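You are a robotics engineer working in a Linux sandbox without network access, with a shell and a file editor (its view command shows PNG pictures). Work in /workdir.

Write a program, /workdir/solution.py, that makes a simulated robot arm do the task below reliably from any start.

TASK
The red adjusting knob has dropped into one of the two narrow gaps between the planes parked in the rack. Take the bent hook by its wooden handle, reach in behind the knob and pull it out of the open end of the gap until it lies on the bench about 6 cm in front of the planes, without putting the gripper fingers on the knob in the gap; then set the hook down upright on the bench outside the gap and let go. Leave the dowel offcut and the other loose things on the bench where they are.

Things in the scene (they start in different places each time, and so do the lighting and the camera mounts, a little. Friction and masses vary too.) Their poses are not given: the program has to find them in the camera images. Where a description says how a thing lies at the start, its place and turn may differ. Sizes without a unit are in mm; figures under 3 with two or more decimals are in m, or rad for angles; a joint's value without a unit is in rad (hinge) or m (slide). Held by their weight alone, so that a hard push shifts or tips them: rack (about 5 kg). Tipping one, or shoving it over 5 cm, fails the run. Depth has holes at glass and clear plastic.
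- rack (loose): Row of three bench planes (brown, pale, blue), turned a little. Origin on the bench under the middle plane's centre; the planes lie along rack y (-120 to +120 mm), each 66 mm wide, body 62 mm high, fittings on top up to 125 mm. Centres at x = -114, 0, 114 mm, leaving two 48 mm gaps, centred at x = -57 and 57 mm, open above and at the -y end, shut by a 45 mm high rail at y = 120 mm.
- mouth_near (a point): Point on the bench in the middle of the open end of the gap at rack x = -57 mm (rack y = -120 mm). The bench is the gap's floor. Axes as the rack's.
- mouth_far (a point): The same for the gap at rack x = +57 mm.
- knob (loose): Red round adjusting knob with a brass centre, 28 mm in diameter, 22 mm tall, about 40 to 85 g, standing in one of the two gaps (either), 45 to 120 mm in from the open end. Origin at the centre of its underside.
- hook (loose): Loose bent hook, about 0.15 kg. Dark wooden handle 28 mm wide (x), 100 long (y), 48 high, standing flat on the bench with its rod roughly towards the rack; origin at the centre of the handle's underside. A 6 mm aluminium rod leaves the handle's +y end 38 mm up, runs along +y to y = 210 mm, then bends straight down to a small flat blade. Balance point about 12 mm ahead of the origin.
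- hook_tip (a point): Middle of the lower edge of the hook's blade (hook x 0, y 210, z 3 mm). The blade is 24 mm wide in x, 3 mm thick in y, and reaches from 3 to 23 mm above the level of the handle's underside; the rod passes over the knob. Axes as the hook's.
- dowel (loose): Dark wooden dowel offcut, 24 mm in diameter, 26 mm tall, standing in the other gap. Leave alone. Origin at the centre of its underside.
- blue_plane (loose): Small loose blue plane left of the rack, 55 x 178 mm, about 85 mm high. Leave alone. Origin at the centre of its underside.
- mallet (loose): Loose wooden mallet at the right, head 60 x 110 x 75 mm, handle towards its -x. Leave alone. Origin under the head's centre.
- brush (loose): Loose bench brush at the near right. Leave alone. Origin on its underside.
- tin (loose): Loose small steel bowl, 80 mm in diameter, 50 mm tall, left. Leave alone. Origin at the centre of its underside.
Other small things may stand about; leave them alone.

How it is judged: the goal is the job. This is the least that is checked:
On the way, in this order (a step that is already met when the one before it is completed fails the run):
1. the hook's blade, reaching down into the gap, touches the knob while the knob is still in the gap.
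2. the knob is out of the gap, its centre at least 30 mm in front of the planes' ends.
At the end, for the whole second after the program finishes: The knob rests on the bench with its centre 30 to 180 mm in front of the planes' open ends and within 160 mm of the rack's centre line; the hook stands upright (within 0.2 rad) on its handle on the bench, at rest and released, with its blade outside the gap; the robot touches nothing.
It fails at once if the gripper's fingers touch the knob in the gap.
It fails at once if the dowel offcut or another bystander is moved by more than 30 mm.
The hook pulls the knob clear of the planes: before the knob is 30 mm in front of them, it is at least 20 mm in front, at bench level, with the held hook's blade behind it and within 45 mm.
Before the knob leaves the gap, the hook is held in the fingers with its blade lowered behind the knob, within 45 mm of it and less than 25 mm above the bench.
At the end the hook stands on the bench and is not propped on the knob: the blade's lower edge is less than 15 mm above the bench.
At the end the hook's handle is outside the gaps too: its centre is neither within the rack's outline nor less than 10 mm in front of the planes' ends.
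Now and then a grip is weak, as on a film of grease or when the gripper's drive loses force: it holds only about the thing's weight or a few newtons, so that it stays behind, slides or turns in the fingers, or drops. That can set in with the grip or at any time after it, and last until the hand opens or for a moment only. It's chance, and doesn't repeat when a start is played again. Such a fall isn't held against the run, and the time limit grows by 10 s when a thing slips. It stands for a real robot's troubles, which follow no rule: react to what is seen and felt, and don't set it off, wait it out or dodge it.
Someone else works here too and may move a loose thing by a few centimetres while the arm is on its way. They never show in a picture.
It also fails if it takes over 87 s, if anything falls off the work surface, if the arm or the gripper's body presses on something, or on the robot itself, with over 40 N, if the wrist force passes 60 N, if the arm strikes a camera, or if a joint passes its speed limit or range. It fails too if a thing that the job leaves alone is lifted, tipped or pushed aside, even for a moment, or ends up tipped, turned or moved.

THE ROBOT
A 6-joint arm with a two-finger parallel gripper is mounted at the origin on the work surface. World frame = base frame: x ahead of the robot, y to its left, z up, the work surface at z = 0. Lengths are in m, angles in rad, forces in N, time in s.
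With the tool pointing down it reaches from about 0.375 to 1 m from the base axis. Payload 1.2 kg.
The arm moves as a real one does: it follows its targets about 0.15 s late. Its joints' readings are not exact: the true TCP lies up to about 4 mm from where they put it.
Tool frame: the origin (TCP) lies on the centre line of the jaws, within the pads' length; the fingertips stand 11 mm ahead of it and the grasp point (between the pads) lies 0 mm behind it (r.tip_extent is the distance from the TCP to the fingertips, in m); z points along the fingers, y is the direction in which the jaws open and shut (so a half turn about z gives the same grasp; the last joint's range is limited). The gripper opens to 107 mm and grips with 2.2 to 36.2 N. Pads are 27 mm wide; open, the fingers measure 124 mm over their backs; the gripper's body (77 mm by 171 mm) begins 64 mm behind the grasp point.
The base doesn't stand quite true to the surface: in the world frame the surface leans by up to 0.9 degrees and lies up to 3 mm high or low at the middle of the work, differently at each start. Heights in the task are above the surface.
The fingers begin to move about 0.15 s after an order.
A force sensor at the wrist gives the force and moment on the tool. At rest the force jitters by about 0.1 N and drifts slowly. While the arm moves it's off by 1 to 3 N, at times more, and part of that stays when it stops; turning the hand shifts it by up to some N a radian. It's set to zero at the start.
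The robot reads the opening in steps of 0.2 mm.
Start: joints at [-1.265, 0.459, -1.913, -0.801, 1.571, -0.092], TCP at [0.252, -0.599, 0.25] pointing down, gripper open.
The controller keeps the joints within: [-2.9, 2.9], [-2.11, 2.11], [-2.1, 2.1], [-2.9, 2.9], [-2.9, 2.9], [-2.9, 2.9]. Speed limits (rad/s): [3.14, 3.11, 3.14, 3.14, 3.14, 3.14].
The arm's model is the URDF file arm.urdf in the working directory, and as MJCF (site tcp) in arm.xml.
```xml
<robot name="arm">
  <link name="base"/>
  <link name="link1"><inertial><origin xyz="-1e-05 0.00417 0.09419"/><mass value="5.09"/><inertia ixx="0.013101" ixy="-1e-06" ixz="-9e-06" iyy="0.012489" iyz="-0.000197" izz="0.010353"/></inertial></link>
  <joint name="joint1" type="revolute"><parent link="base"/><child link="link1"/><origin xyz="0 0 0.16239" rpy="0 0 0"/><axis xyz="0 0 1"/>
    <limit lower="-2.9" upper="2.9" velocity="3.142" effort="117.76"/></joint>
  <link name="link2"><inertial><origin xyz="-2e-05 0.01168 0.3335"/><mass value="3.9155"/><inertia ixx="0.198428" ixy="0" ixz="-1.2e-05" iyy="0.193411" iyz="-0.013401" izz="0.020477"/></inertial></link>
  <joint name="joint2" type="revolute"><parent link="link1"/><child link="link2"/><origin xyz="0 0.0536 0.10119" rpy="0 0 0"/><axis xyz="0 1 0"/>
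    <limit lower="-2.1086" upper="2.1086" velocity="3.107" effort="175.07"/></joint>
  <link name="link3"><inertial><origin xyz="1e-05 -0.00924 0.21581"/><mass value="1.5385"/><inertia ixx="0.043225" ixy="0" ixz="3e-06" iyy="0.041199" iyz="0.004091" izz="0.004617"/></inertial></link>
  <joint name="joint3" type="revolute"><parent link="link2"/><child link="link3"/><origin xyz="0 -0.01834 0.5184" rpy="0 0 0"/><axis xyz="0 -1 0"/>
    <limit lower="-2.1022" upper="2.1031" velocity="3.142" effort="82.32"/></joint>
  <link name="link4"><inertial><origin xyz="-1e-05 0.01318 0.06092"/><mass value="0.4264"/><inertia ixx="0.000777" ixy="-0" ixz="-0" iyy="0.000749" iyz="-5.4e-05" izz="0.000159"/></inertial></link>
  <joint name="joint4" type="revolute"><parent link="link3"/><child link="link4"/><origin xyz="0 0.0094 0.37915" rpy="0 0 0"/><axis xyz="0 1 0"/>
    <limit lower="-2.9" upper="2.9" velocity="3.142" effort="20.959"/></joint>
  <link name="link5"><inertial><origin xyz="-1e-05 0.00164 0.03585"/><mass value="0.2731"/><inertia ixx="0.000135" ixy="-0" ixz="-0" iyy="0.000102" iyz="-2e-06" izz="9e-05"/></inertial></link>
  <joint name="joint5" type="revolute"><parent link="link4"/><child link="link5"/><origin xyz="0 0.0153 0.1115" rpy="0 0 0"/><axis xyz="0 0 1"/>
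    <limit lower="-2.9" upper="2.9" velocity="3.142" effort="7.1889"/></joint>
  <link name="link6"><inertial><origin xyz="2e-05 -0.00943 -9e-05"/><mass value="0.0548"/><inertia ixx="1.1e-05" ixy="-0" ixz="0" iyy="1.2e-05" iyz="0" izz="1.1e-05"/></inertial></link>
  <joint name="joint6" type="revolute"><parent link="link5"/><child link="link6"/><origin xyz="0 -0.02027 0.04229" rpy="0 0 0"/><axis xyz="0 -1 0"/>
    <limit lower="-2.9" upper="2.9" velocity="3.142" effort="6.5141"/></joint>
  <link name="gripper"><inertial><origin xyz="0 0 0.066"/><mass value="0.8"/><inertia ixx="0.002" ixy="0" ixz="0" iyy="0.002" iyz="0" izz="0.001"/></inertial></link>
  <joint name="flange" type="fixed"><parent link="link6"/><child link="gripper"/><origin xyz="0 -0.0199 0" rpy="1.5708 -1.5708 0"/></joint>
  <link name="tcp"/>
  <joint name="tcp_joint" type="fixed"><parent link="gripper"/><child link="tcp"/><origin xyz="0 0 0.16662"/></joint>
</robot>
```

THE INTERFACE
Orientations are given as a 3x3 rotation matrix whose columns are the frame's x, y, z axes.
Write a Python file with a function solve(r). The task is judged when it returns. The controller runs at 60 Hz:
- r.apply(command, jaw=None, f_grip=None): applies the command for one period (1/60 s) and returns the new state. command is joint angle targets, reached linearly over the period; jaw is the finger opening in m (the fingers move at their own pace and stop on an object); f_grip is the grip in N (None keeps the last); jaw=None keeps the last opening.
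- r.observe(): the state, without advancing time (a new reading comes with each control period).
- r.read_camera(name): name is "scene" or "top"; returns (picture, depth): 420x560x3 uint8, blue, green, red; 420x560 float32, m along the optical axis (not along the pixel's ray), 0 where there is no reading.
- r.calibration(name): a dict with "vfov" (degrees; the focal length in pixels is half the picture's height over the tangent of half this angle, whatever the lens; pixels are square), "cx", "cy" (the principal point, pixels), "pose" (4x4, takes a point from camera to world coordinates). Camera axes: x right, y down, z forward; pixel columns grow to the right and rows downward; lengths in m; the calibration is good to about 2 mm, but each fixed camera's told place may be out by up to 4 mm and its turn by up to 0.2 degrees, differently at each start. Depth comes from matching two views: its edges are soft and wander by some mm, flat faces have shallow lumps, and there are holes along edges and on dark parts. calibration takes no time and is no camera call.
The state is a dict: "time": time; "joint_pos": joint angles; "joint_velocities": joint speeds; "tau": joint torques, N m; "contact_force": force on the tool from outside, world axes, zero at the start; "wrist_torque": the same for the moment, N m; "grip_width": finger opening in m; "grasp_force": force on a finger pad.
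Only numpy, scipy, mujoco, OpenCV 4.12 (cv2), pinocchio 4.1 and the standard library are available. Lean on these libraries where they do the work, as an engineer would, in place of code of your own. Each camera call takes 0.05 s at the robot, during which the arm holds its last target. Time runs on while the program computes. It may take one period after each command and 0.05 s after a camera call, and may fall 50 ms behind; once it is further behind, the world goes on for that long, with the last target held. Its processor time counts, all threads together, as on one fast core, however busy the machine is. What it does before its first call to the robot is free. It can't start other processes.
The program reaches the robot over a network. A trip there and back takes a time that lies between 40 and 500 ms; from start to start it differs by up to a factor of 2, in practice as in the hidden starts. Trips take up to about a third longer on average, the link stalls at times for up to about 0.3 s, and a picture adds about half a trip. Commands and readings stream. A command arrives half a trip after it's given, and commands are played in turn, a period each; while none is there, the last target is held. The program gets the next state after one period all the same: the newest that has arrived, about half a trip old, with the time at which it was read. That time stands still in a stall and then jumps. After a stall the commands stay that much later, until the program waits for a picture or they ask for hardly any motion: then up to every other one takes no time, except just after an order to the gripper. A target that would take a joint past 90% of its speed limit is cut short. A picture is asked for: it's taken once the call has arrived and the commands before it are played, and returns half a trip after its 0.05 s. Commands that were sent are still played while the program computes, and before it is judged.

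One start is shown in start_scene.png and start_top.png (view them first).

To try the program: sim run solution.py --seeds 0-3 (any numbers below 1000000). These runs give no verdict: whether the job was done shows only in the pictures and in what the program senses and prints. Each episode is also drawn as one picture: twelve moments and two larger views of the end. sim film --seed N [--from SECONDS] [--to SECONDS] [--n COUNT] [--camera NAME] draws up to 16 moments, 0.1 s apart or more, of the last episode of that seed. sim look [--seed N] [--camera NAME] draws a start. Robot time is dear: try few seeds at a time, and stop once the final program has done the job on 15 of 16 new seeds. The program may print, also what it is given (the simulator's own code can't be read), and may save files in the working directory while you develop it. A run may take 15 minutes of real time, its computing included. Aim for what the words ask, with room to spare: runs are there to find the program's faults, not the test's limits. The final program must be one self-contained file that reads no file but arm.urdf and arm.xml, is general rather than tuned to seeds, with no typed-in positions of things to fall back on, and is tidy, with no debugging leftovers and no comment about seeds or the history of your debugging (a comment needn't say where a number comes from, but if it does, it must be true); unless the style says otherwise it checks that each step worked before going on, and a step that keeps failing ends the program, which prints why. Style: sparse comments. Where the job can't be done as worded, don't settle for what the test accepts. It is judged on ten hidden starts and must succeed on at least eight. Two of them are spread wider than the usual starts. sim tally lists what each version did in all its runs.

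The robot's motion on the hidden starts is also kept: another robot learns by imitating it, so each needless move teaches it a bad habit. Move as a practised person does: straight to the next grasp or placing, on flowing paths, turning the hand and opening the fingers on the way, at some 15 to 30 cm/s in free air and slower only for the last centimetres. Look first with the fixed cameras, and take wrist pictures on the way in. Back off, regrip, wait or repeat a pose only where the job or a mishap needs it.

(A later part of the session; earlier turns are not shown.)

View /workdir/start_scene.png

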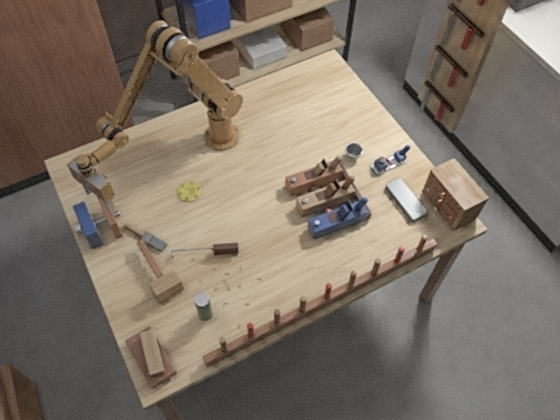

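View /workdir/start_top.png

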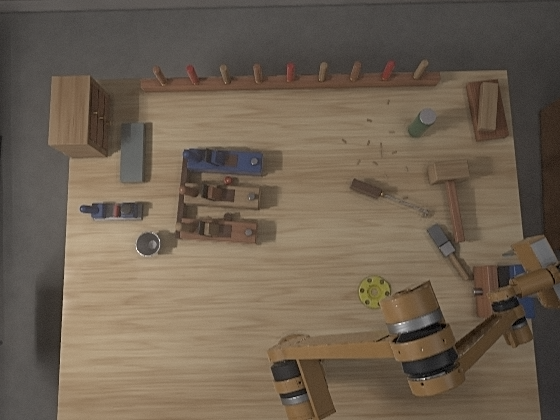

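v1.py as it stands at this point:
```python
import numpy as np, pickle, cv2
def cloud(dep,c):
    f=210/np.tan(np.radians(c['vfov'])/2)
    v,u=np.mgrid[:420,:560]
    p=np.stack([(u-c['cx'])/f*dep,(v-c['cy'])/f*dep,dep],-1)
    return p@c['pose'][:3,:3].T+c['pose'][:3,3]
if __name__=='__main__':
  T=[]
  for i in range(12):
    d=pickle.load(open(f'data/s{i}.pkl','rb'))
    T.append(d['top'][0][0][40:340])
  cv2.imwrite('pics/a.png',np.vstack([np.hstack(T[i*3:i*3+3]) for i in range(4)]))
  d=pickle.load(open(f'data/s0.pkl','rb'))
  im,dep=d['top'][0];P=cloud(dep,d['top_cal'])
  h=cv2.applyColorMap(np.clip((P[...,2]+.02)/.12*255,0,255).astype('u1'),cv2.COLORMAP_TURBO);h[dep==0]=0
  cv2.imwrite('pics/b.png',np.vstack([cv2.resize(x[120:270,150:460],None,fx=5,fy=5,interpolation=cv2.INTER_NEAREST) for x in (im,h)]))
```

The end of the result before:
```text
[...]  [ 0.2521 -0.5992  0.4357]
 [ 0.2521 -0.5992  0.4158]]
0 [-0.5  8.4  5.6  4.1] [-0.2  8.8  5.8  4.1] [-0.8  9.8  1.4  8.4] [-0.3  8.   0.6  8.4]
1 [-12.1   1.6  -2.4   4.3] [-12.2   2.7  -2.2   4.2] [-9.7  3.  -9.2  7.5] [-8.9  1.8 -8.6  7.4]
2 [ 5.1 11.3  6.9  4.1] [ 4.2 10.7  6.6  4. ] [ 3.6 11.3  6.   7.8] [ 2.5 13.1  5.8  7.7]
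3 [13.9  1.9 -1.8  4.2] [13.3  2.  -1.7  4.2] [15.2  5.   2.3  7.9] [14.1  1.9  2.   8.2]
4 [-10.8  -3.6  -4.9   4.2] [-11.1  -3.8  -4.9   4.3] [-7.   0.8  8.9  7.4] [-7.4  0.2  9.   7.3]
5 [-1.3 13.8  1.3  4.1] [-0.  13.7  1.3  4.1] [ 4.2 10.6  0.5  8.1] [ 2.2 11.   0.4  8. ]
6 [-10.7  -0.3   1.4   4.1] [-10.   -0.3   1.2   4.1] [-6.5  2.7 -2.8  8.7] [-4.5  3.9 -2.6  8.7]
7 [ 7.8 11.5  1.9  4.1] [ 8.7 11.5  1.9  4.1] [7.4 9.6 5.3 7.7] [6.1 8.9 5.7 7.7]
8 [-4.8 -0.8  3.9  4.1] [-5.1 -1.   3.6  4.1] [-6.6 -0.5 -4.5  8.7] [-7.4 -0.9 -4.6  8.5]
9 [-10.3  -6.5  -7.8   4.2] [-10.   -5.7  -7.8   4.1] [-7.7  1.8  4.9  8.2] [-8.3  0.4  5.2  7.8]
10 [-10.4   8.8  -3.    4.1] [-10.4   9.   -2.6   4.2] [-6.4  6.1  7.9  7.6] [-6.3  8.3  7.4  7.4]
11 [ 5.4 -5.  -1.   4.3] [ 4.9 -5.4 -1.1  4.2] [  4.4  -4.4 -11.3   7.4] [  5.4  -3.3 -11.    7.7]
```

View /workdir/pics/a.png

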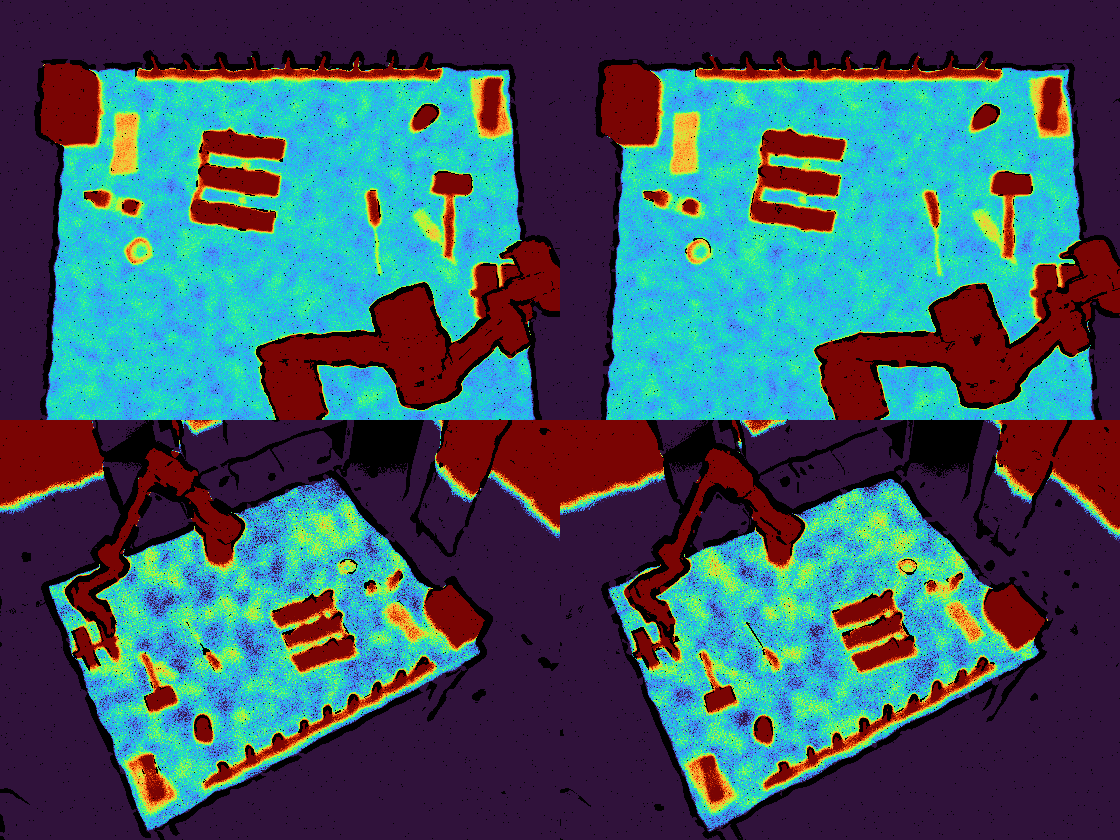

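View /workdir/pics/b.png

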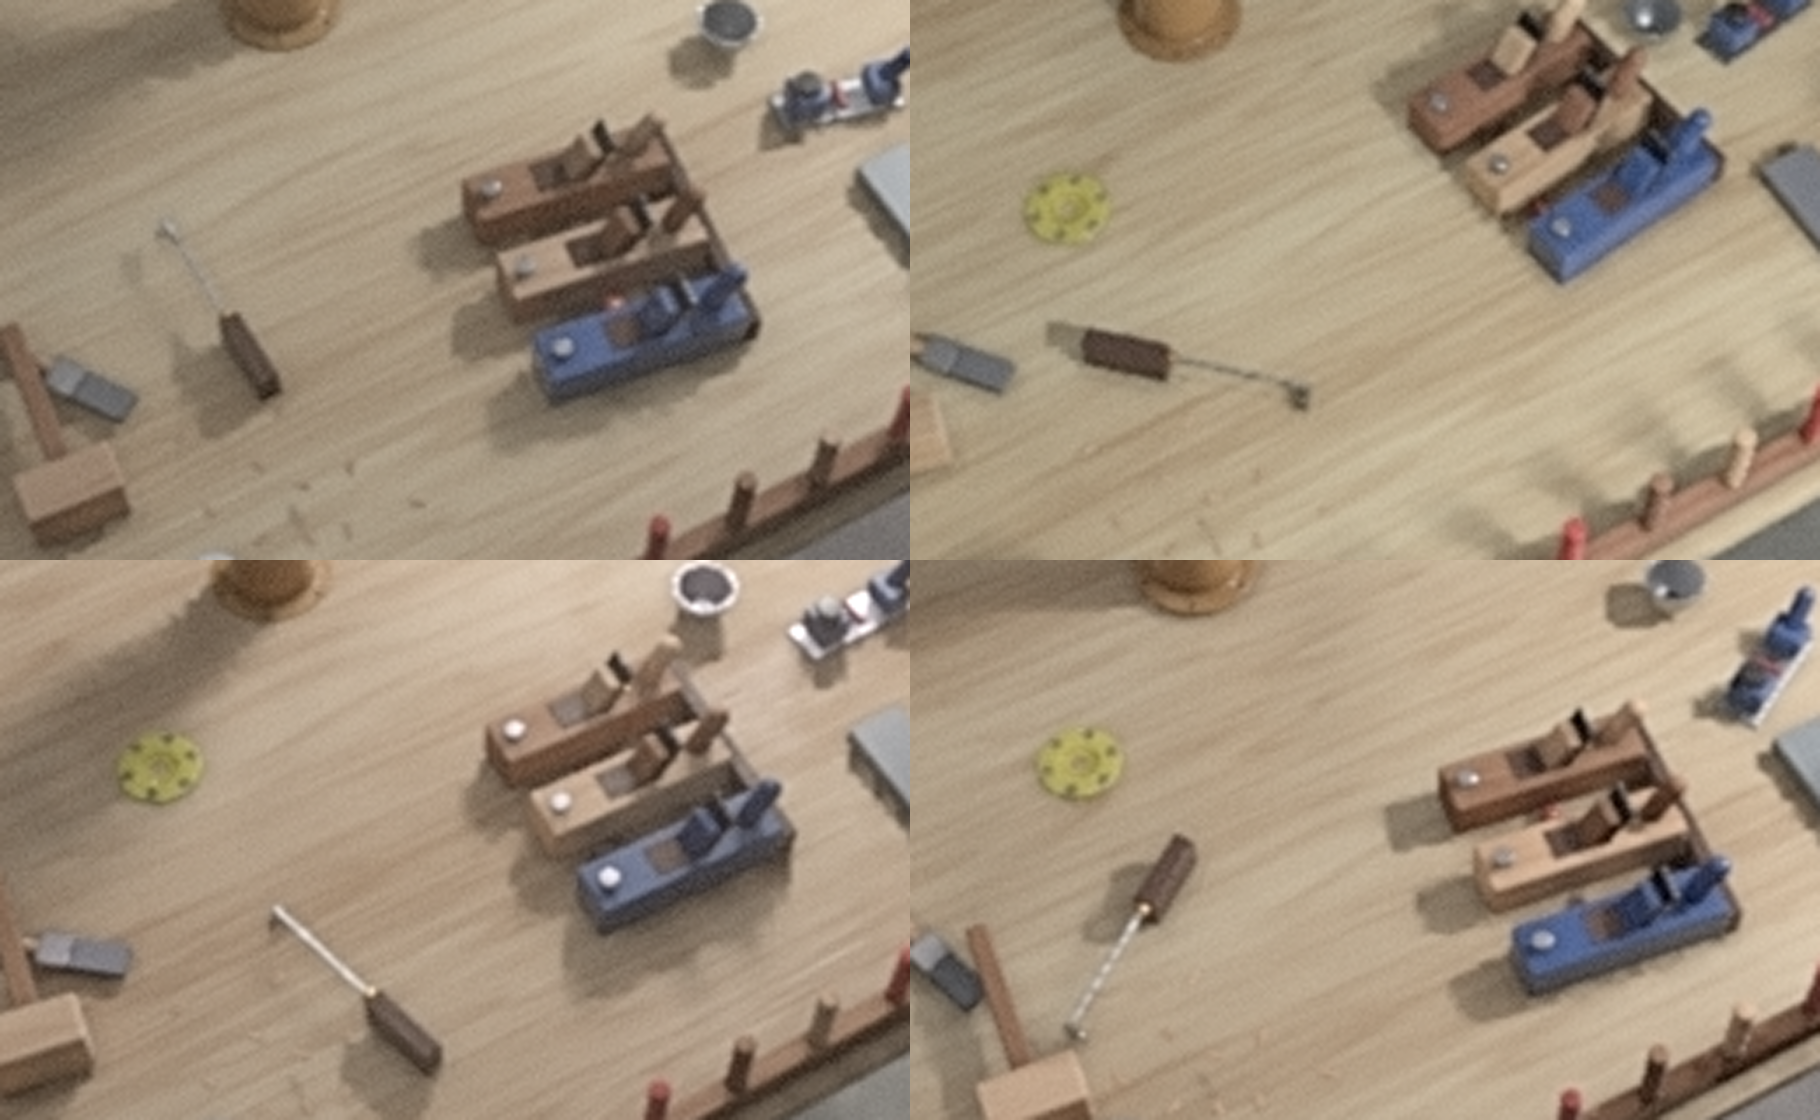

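```bash
cd /workdir; cat > vision.py <<'E'
"""Pull the red knob out of the plane rack with the bent hook.

Poses are (x, y, z, yaw) in the bench frame, whose plane z = 0 is the work surface.
"""
import itertools

import cv2
import mujoco
import numpy as np
from scipy import ndimage
from scipy.spatial.transform import Rotation

cv2.setNumThreads(1)

PLANE_XS, PLANE_HALF, PLANE_END, PLANE_TOP = (-0.114, 0.0, 0.114), 0.033, 0.120, 0.062
GAP_X, GAP_HALF = 0.057, 0.024
KNOB_R, KNOB_TOP = 0.014, 0.022
HANDLE_HALF, HANDLE_END, HANDLE_TOP = 0.014, 0.050, 0.048
ROD_Z, TIP_Y = 0.038, 0.210

CELL = 0.004
GRID = np.stack(np.meshgrid(np.arange(0.15, 1.05, CELL), np.arange(-0.75, 0.75, CELL), indexing="ij"), -1)
MIDDLE = np.append(GRID.mean((0, 1)), 0)


class Failure(Exception):
    """The job cannot go on."""


class Mishap(Exception):
    """A step did not work and may be tried again."""


# ---------------------------------------------------------------- geometry

def wrap(angle):
    return (angle + np.pi) % (2 * np.pi) - np.pi


def place(pose, points):
    """Local points (n, 3) at poses (..., 4) -> bench points (..., n, 3)."""
    pose = np.asarray(pose, float)[..., None, :]
    x, y, z = np.asarray(points, float).T
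    c, s = np.cos(pose[..., 3]), np.sin(pose[..., 3])
    return np.stack([pose[..., 0] + c * x - s * y, pose[..., 1] + s * x + c * y, pose[..., 2] + z], -1)


def shift(pose, x=0.0, y=0.0, z=0.0, yaw=0.0):
    return np.append(place(pose, [(x, y, z)])[0], pose[3] + yaw)


def local(pose, points):
    dx, dy = points[..., 0] - pose[0], points[..., 1] - pose[1]
    c, s = np.cos(pose[3]), np.sin(pose[3])
    return c * dx + s * dy, c * dy - s * dx


def at_height(pose, z):
    return np.array([pose[0], pose[1], z, pose[3]])


def lattice(*axes):
    return np.array(list(itertools.product(*axes)), float)


def span(half, step):
    n = int(round(half / step))
    return np.arange(-n, n + 1) * step


def footprint(pose, half_x, y0, y1):
    x, y = local(pose, GRID)
    return (abs(x) < half_x) & (y > y0) & (y < y1)


def search(score, pose, xs=(0,), ys=(0,), zs=(0,), yaws=(0,)):
    steps = lattice(xs, ys, zs, yaws)
    poses = np.c_[place(pose, steps[:, :3]), pose[3] + steps[:, 3]]
    return poses[np.argmax(score(poses))]


def polish(score, pose, step, turn):
    for scale in (1, 1, 1, 0.5, 0.5, 0.25, 0.25):
        unit = np.array([0, -scale, scale])
        pose = search(score, pose, step * unit, step * unit, yaws=turn * unit)
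    return pose


# ---------------------------------------------------------------- cameras

def pixel_rays(cal, shape):
    focal = shape[0] / 2 / np.tan(np.radians(cal["vfov"]) / 2)
    v, u = np.indices(shape, np.float32)
    return focal, np.dstack([(u - cal["cx"]) / focal, (v - cal["cy"]) / focal, np.ones(shape)])


def in_workspace(points):
    return (abs(points[..., 0] - MIDDLE[0]) < 0.33) & (abs(points[..., 1] - MIDDLE[1]) < 0.5)


def robust_fit(a, b, gate):
    keep = abs(b - np.median(b)) < gate
    for _ in range(4):
        coef = np.linalg.lstsq(a[keep], b[keep], rcond=None)[0]
        error = b - a @ coef
        keep = abs(error) < 2.5 * error[keep].std()
    return coef


def bench_frame(cal, depth):
    """Bench -> world. Depth gives the lean well but the level poorly, so the level is damped."""
    points = (pixel_rays(cal, depth.shape)[1] * depth[..., None])[::3, ::3]
    points = points @ cal["pose"][:3, :3].T + cal["pose"][:3, 3]
    points = points[in_workspace(points) & (abs(points[..., 2]) < 0.04)] - MIDDLE
    a, b, level = robust_fit(np.c_[points[:, :2], np.ones(len(points))], points[:, 2], 0.02)
    frame = np.eye(4)
    frame[:3, :3] = Rotation.from_rotvec([b, -a, 0]).as_matrix()
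    frame[:3, 3] = MIDDLE + [0, 0, 0.2 * level] - frame[:3, :3] @ MIDDLE
    return frame


class Camera:
    def __init__(self, cal, bench, shape):
        pose = np.linalg.inv(bench) @ cal["pose"]
        self.axes, self.origin = pose[:3, :3], pose[:3, 3]
        self.centre = np.array([cal["cx"], cal["cy"]])
        self.focal, rays = pixel_rays(cal, shape)
        self.rays = rays @ self.axes.T
        self.bench_depth = -self.origin[2] / self.rays[..., 2]
        self.bench_pixels = np.zeros(shape, bool)
        self.bench_pixels[::4, ::4] = in_workspace(self.origin + self.rays * self.bench_depth[..., None])[::4, ::4]

    def sample(self, image, points):
        seen = (points - self.origin) @ self.axes
        pixels = (seen[..., :2] / seen[..., 2:] * self.focal + self.centre).astype(np.float32)
        return cv2.remap(image, pixels, None, cv2.INTER_LINEAR, borderMode=cv2.BORDER_REPLICATE)

    def plan_view(self, image, z):
        return self.sample(image, np.dstack([GRID, np.full(GRID.shape[:2], z)]))


class View:
    """One picture: log colour, height above the bench, and where the arm is not in the way."""

    def __init__(self, camera, picture, depth):
        self.camera, self.sample = camera, camera.sample
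        self.colour = np.log(picture.astype(np.float32) + 8)
        ratio = depth / camera.bench_depth
        use = camera.bench_pixels & (depth > 0)
        ratio /= camera.rays @ robust_fit(camera.rays[use], ratio[use], 0.012)
        nearest = ndimage.distance_transform_edt(depth == 0, return_distances=False, return_indices=True)
        self.height = (camera.origin[2] * (1 - ratio))[tuple(nearest)].astype(np.float32)
        self.clear = cv2.erode((self.height < 0.15).astype(np.float32), np.ones((5, 5), np.uint8))
        self.colour -= np.median(self.colour[use & (abs(self.height) < 0.01)], axis=0)


# ---------------------------------------------------------------- finding things

def match(plan, template, radius, yaws, stride=1):
    """Best pose of template(x, y) in a plan view, and its score out of 1."""
    axis = span(radius, CELL * stride)
    patch = np.stack(np.meshgrid(axis, axis, indexing="ij"), -1)
    plan = np.ascontiguousarray(plan[::stride, ::stride], np.float32)
    best = (None, -np.inf)
    for yaw in yaws:
        kernel = template(*local((0, 0, 0, yaw), patch)).astype(np.float32)
        response = cv2.filter2D(plan, -1, kernel / kernel[kernel > 0].sum(), borderType=cv2.BORDER_CONSTANT)
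        _, value, _, (j, i) = cv2.minMaxLoc(response)
        if value > best[1]:
            best = (np.array([*GRID[i * stride, j * stride], 0, yaw]), value)
    return best


def outline(camera, pose, centre_x, half_x, half_y, top, step):
    """Points on the silhouette of a standing box, with outward normals."""
    eye = np.array(local(pose, camera.origin))
    points, normals = [], []
    for nx, ny in ((1, 0), (-1, 0), (0, 1), (0, -1)):
        x, y = centre_x + nx * half_x, ny * half_y
        z = 0 if (eye - (x, y)) @ (nx, ny) > 0 else top
        for t in span((half_y if nx else half_x) - step, step):
            points.append((x + t * ny, y + t * nx, z))
            normals.append((nx, ny, 0))
    return np.array(points), np.array(normals)


def rack_template(x, y):
    body = (np.min([abs(x - c) for c in PLANE_XS], axis=0) < PLANE_HALF) & (abs(y) < PLANE_END)
    around = (abs(x) < 0.175) & (y > -0.15) & (y < PLANE_END)
    return 2.0 * body - around


def find_rack(view):
    height = view.camera.plan_view(view.height, PLANE_TOP)
    pose, score = match((height > 0.04) & (height < 0.14), rack_template, 0.23, span(1.2, 0.05), stride=2)
    if score < 0.45:
        raise Failure("the rack is not in sight")
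    return fit_rack(view, pose)


def fit_rack(view, guess):
    parts = [outline(view.camera, guess, x, PLANE_HALF, PLANE_END, PLANE_TOP, 0.008) for x in PLANE_XS]
    points, normals = (np.vstack(part) for part in zip(*parts))
    keep = points[:, 1] < 0.08
    points, normals = points[keep], normals[keep]

    def contrast(image, poses, reach):
        inner, outer = (view.sample(image, place(poses, points + d * normals)) for d in (-reach, reach))
        return inner - outer

    def height_edges(poses):
        return np.clip(contrast(np.minimum(view.height, PLANE_TOP), poses, 0.01), -0.04, 0.04) @ visible

    def colour_edges(poses):
        return np.tanh(np.linalg.norm(contrast(view.colour, poses, 0.002), axis=-1) / 0.8) @ visible

    visible = view.sample(view.clear, place([guess], points))[0]
    pose = search(lambda p: colour_edges(p) + 15 * height_edges(p), guess,
                  span(0.012, 0.003), span(0.012, 0.003), yaws=span(0.04, 0.02))
    return polish(colour_edges, pose, 0.001, 0.008)


def find_knob(view, rack):
    """The knob's (x, y) in the rack frame: a red spot in a gap or in front of the rack."""
    blue, green, red = cv2.split(view.colour)
    redness = (red - 1.5 * green + 0.5 * blue) * view.clear
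    xs, ys = span(0.2, 0.002), np.arange(-0.34, 0.13, 0.002)
    x, y = np.meshgrid(xs, ys, indexing="ij")
    points = place(rack, np.c_[x.ravel(), y.ravel(), np.full(x.size, KNOB_TOP - 0.003)]).reshape(*x.shape, 3)
    radius = np.hypot(*np.meshgrid(span(0.022, 0.002), span(0.022, 0.002)))
    disc, ring = radius < KNOB_R, (radius > KNOB_R + 0.001) & (radius < 0.022)
    spot = cv2.filter2D(view.sample(redness, points), -1, disc / disc.sum() - ring / ring.sum())
    spot *= ((abs(abs(x) - GAP_X) < 0.014) & (y < PLANE_END - KNOB_R)) | (y < -PLANE_END)
    best = np.unravel_index(np.argmax(spot), spot.shape)
    view.knob_score = spot[best]  #DBG
    return np.array([x[best], y[best]]) if spot[best] > 0.15 else None


def handle_score(view, guess):
    points, normals = outline(view.camera, guess, 0, HANDLE_HALF, HANDLE_END, HANDLE_TOP, 0.004)
    face = lattice(span(0.008, 0.008), span(0.044, 0.008), [HANDLE_TOP])
    green = np.ascontiguousarray(view.colour[..., 1])
    dark = dark_wood(view)

    def score(poses):
        inner, outer = (place(poses, points + d * normals) for d in (-0.0025, 0.0025))
        edge = np.tanh((view.sample(green, outer) - view.sample(green, inner)) / 0.7)
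        edge *= view.sample(view.clear, inner)
        return edge.mean(-1) + 0.5 * view.sample(dark, place(poses, face)).mean(-1)
    return score


def dark_wood(view):
    blue, green, red = cv2.split(cv2.blur(view.colour, (2, 2)))
    return np.clip((-green - 0.3) / 0.3, 0, 1) * np.clip((red - green + 0.02) / 0.08, 0, 1) * view.clear


def rod_profile(view, poses, ys):
    """How much each point along the rod's line looks like thin grey metal against wood."""
    left, middle, right = (view.sample(view.colour, place(poses, lattice([x], ys, [ROD_Z])))
                           for x in (-0.007, 0, 0.007))
    line = np.sqrt(np.maximum(((middle - left) * (middle - right)).mean(-1), 0))
    step = middle - (left + right) / 2
    return np.tanh(2.5 * line + 5 * (step[..., 0] - step[..., 2]))


ROD_YS = np.arange(0.07, TIP_Y, 0.006)


def fit_hook(view, guess):
    handle = handle_score(view, guess)

    def whole(poses):
        clear = view.sample(view.clear, place(poses, lattice([0], ROD_YS, [ROD_Z])))
        return handle(poses) + 0.6 * (clear * rod_profile(view, poses, ROD_YS)).mean(-1)

    pose = polish(handle, guess, 0.003, 0.05)
    pose = polish(whole, search(whole, pose, span(0.002, 0.002), yaws=span(0.12, 0.012)), 0.001, 0.008)
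    return pose, handle([pose])[0], rod_profile(view, [pose], ROD_YS).mean()


def handle_template(x, y):
    inside = (abs(x) < HANDLE_HALF) & (abs(y) < HANDLE_END)
    margin = (abs(x) < HANDLE_HALF + 0.012) & (abs(y) < HANDLE_END + 0.012)
    around = (abs(x) < HANDLE_HALF + 0.024) & (abs(y) < HANDLE_END + 0.036)
    return inside - 1.0 * (around & ~margin)


def find_hook(view, rack):
    standing = dark_wood(view) * (view.height > 0.025) * (view.height < 0.065)
    plan = view.camera.plan_view(standing, HANDLE_TOP) * ~footprint(rack, 0.155, -PLANE_END, 0.16)
    for _ in range(4):
        guess, _ = match(plan, handle_template, 0.095, np.arange(0, np.pi, np.pi / 18))
        fits = [fit_hook(view, shift(guess, yaw=turn)) for turn in (0, np.pi)]
        pose, handle, rod = max(fits, key=lambda fit: fit[2])
        top = np.median(view.sample(view.height, place([pose], lattice([0], span(0.04, 0.004), [HANDLE_TOP]))))
        view.dbg = (_, handle, rod, min(f[2] for f in fits), top)  #DBG
        if handle > 0.6 and rod > 0.2 and top > 0.036:
            return pose
        plan *= ~footprint(guess, 0.03, -0.06, 0.06)
    return None
E
cat > t1.py <<'E'
from vision import *
import pickle,time,sys
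np.set_printoptions(precision=3,suppress=True,linewidth=200)
def proj(c,p):
    s=(p-c.origin)@c.axes;return s[...,:2]/s[...,2:]*c.focal+c.centre
def draw(im,c,rack,knob,hook,k=4,size=(130,250),ctr=None):
    o=cv2.resize(im,None,fx=k,fy=k,interpolation=cv2.INTER_CUBIC)
    P=[place(rack,outline(c,rack,x,PLANE_HALF,PLANE_END,PLANE_TOP,.008)[0]) for x in PLANE_XS]
    if knob is not None:a=np.arange(0,6.28,.6);P.append(place(rack,np.c_[knob[0]+.014*np.cos(a),knob[1]+.014*np.sin(a),a*0+.022]))
    if hook is not None:P+=[place(hook,outline(c,hook,0,.014,.05,.048,.008)[0]),place(hook,lattice([0],[.08,.12,.16,.21],[ROD_Z]))]
    U=(proj(c,np.vstack(P))+.5)*k-.5
    for u in U:cv2.circle(o,tuple(int(round(x)) for x in u),1,(0,255,0),-1)
    m=(U.min(0)+U.max(0))/2
    return cv2.getRectSubPix(o,(size[1]*k,size[0]*k),(int(m[0])+.5,int(m[1])+.5))
if __name__=='__main__':
  O=[]
  for i in range(12):
    d=pickle.load(open(f'data/s{i}.pkl','rb'))
    B=bench_frame(d['top_cal'],d['top'][0][1]);ct=Camera(d['top_cal'],B,(420,560));cs=Camera(d['scene_cal'],B,(420,560))
    for j in(0,1):
        t=time.process_time();v=View(ct,*d['top'][j]);t1=time.process_time();rack=find_rack(v);t2=time.process_time();kn=find_knob(v,rack);h=find_hook(v,rack);t3=time.process_time()
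        s=View(cs,*d['scene'][j]);r2=fit_rack(s,rack);h2,a,b=fit_hook(s,h+np.r_[(r2-rack)[:2],0,0])
        print(i,rack,kn,'%.2f'%v.knob_score,h,np.array(v.dbg),'| d',((r2-rack)*1e3)[[0,1,3]].round(1),((h2-h)*1e3)[[0,1,3]].round(1),np.array([a,b]))
    O.append(draw(d['top'][1][0],ct,rack,kn,h,3,(130,220)))
  print(t1-t,t2-t1,t3-t2)
  cv2.imwrite('pics/a.png',np.vstack([np.hstack(O[i*3:i*3+3]) for i in range(4)]))
E
OMP_NUM_THREADS=1 python3 t1.py
```

View /workdir/pics/a.png

```text
0 [ 0.554  0.157  0.    -0.154] [ 0.056 -0.01 ] 0.22 [ 0.468 -0.261  0.     1.626] [0.929 1.01  0.988 0.035 0.051] | d [-12.4  14.6   0. ] [-10.1   2.1 -26. ] [0.765 0.156]
0 [ 0.554  0.157  0.    -0.156] [ 0.056 -0.01 ] 0.21 [ 0.468 -0.261  0.     1.626] [0.882 1.013 0.988 0.026 0.05 ] | d [-12.3  13.6   0. ] [-12.    2.  -28.5] [0.775 0.188]
1 [0.427 0.31  0.    0.148] [ 0.056 -0.078] 0.21 [ 0.43  -0.273  0.     5.517] [0.903 1.058 0.425 0.04  0.044] | d [ 0.1 -1.2 40. ] [11.5 -7.3 23. ] [0.816 0.23 ]
1 [0.427 0.309 0.    0.154] [ 0.056 -0.078] 0.20 [ 0.43  -0.273  0.     5.517] [0.895 1.061 0.434 0.04  0.049] | d [ 3.  -0.2  8. ] [10.4 -8.3 20.5] [0.813 0.233]
2 [ 0.531  0.227  0.    -0.126] [ 0.054 -0.032] 0.22 [ 0.6   -0.266  0.     0.081] [0.88  1.023 0.303 0.044 0.047] | d [-6.1  5.3 12. ] [ 0.5  6.8 22. ] [0.835 0.196]
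2 [ 0.531  0.224  0.    -0.112] [ 0.054 -0.03 ] 0.22 [ 0.6   -0.265  0.     0.079] [0.875 1.021 0.292 0.05  0.047] | d [-5.7 12.   4. ] [ 0.3  6.2 21.5] [0.83  0.191]
3 [0.485 0.189 0.    0.02 ] [ 0.06 -0.07] 0.23 [ 0.506 -0.075  0.     2.469] [0.837 0.806 0.389 0.14  0.044] | d [-0.1 11.3 14. ] [ 1.5 -6.1 55. ] [0.72  0.164]
3 [0.485 0.189 0.    0.024] [ 0.06  -0.072] 0.23 [ 0.505 -0.076  0.     2.469] [0.828 0.806 0.371 0.131 0.046] | d [ 0.   1.3 12. ] [ 2.3 -5.2 55. ] [0.715 0.166]
4 [ 0.607  0.294  0.    -0.142] [ 0.06  -0.046] 0.24 [ 0.629 -0.074  0.     1.26 ] [0.841 1.049 0.791 0.017 0.047] | d [-8.6 -5.6 24. ] [-1.1  2.9 -2. ] [0.705 0.525]
4 [ 0.607  0.294  0.    -0.144] [ 0.06  -0.046] 0.24 [ 0.629 -0.074  0.     1.262] [0.785 1.05  0.779 0.029 0.046] | d [-8.9 -3.2 28. ] [-1.5  2.6 -8.5] [0.713 0.513]
5 [ 0.555  0.261  0.    -0.07 ] [-0.062 -0.058] 0.19 [ 0.617 -0.187  0.     1.648] [0.888 1.001 0.497 0.025 0.046] | d [-4.4 -5.1 28. ] [ 5.9 -5.4 -4. ] [0.917 0.209]
5 [ 0.555  0.259  0.    -0.082] [-0.062 -0.056] 0.19 [ 0.617 -0.187  0.     1.648] [0.857 1.007 0.495 0.02  0.047] | d [ -3.8 -10.9  24. ] [ 6.5 -5.4 -3. ] [0.908 0.223]
6 [ 0.524  0.217  0.    -0.042] None 0.13 [0.738 0.619 0.    4.683] [0.5   0.628 0.261 0.043 0.05 ] | d [ 1.1 -4.  18. ] [  -5.1   -3.4 -104. ] [0.552 0.093]
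6 [ 0.524  0.217  0.    -0.04 ] None 0.12 [0.738 0.618 0.    4.684] [0.458 0.643 0.229 0.038 0.046] | d [ 1.1 -0.  24. ] [ 5.3 -2.4 13. ] [0.547 0.12 ]
7 [ 0.468  0.307  0.    -0.08 ] [ 0.058 -0.046] 0.24 [ 0.423 -0.208  0.     3.715] [0.828 1.149 0.446 0.031 0.046] | d [-4.7  3.4  8. ] [ -3.2   6.7 -17. ] [0.785 0.354]
7 [ 0.468  0.315  0.    -0.076] [ 0.058 -0.054] 0.24 [ 0.423 -0.208  0.     3.715] [0.794 1.143 0.449 0.046 0.048] | d [-4.5  1.  20. ] [ -3.    6.5 -17. ] [0.794 0.329]
8 [0.584 0.225 0.    0.076] [-0.054 -0.05 ] 0.23 [ 0.528 -0.002  0.     3.358] [0.811 1.053 0.754 0.143 0.045] | d [ 9.6 -3.7 14. ] [ 6.6 -2.2 24.5] [0.577 0.158]
8 [0.584 0.225 0.    0.074] [-0.054 -0.052] 0.23 [ 0.529 -0.005  0.     3.358] [0.797 1.053 0.697 0.133 0.044] | d [10.1 -7.3 14. ] [ 6.9  0.5 20. ] [0.571 0.138]
9 [0.488 0.225 0.    0.086] [-0.056 -0.008] 0.17 [ 0.516 -0.038  0.     4.268] [0.756 1.226 0.611 0.027 0.048] | d [-6.9  4.4  0. ] [2.  1.7 7. ] [0.89  0.319]
9 [0.487 0.228 0.    0.066] [-0.054 -0.012] 0.17 [ 0.516 -0.038  0.     4.268] [0.771 1.234 0.617 0.032 0.045] | d [-5.9  2.1 22. ] [1.1 2.1 6.5] [0.891 0.311]
10 [ 0.553  0.241  0.    -0.106] [ 0.056 -0.014] 0.16 [ 0.558 -0.155  0.     0.327] [0.811 0.939 0.32  0.052 0.046] | d [ 4.  -2.6 24. ] [10.5  5.7 27. ] [0.629 0.225]
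10 [ 0.553  0.237  0.    -0.106] [ 0.056 -0.01 ] 0.16 [ 0.558 -0.155  0.     0.328] [0.787 0.942 0.317 0.043 0.046] | d [6.  3.7 6. ] [10.8  5.  25. ] [0.592 0.223]
11 [ 0.602  0.205  0.    -0.128] [-0.062 -0.01 ] 0.20 [ 0.408 -0.233  0.     3.781] [0.781 1.006 0.446 0.073 0.047] | d [-1.5 -1.6  2. ] [  5.3  -6.2 -11. ] [0.791 0.516]
11 [ 0.603  0.211  0.    -0.134] [-0.062 -0.016] 0.20 [ 0.408 -0.233  0.     3.78 ] [0.756 1.03  0.434 0.076 0.046] | d [-2.3 -5.7 14. ] [ 4.9 -5.9 -7.5] [0.793 0.52 ]
0.010761909999999375 0.0737305199999998 0.10426694000000047
```

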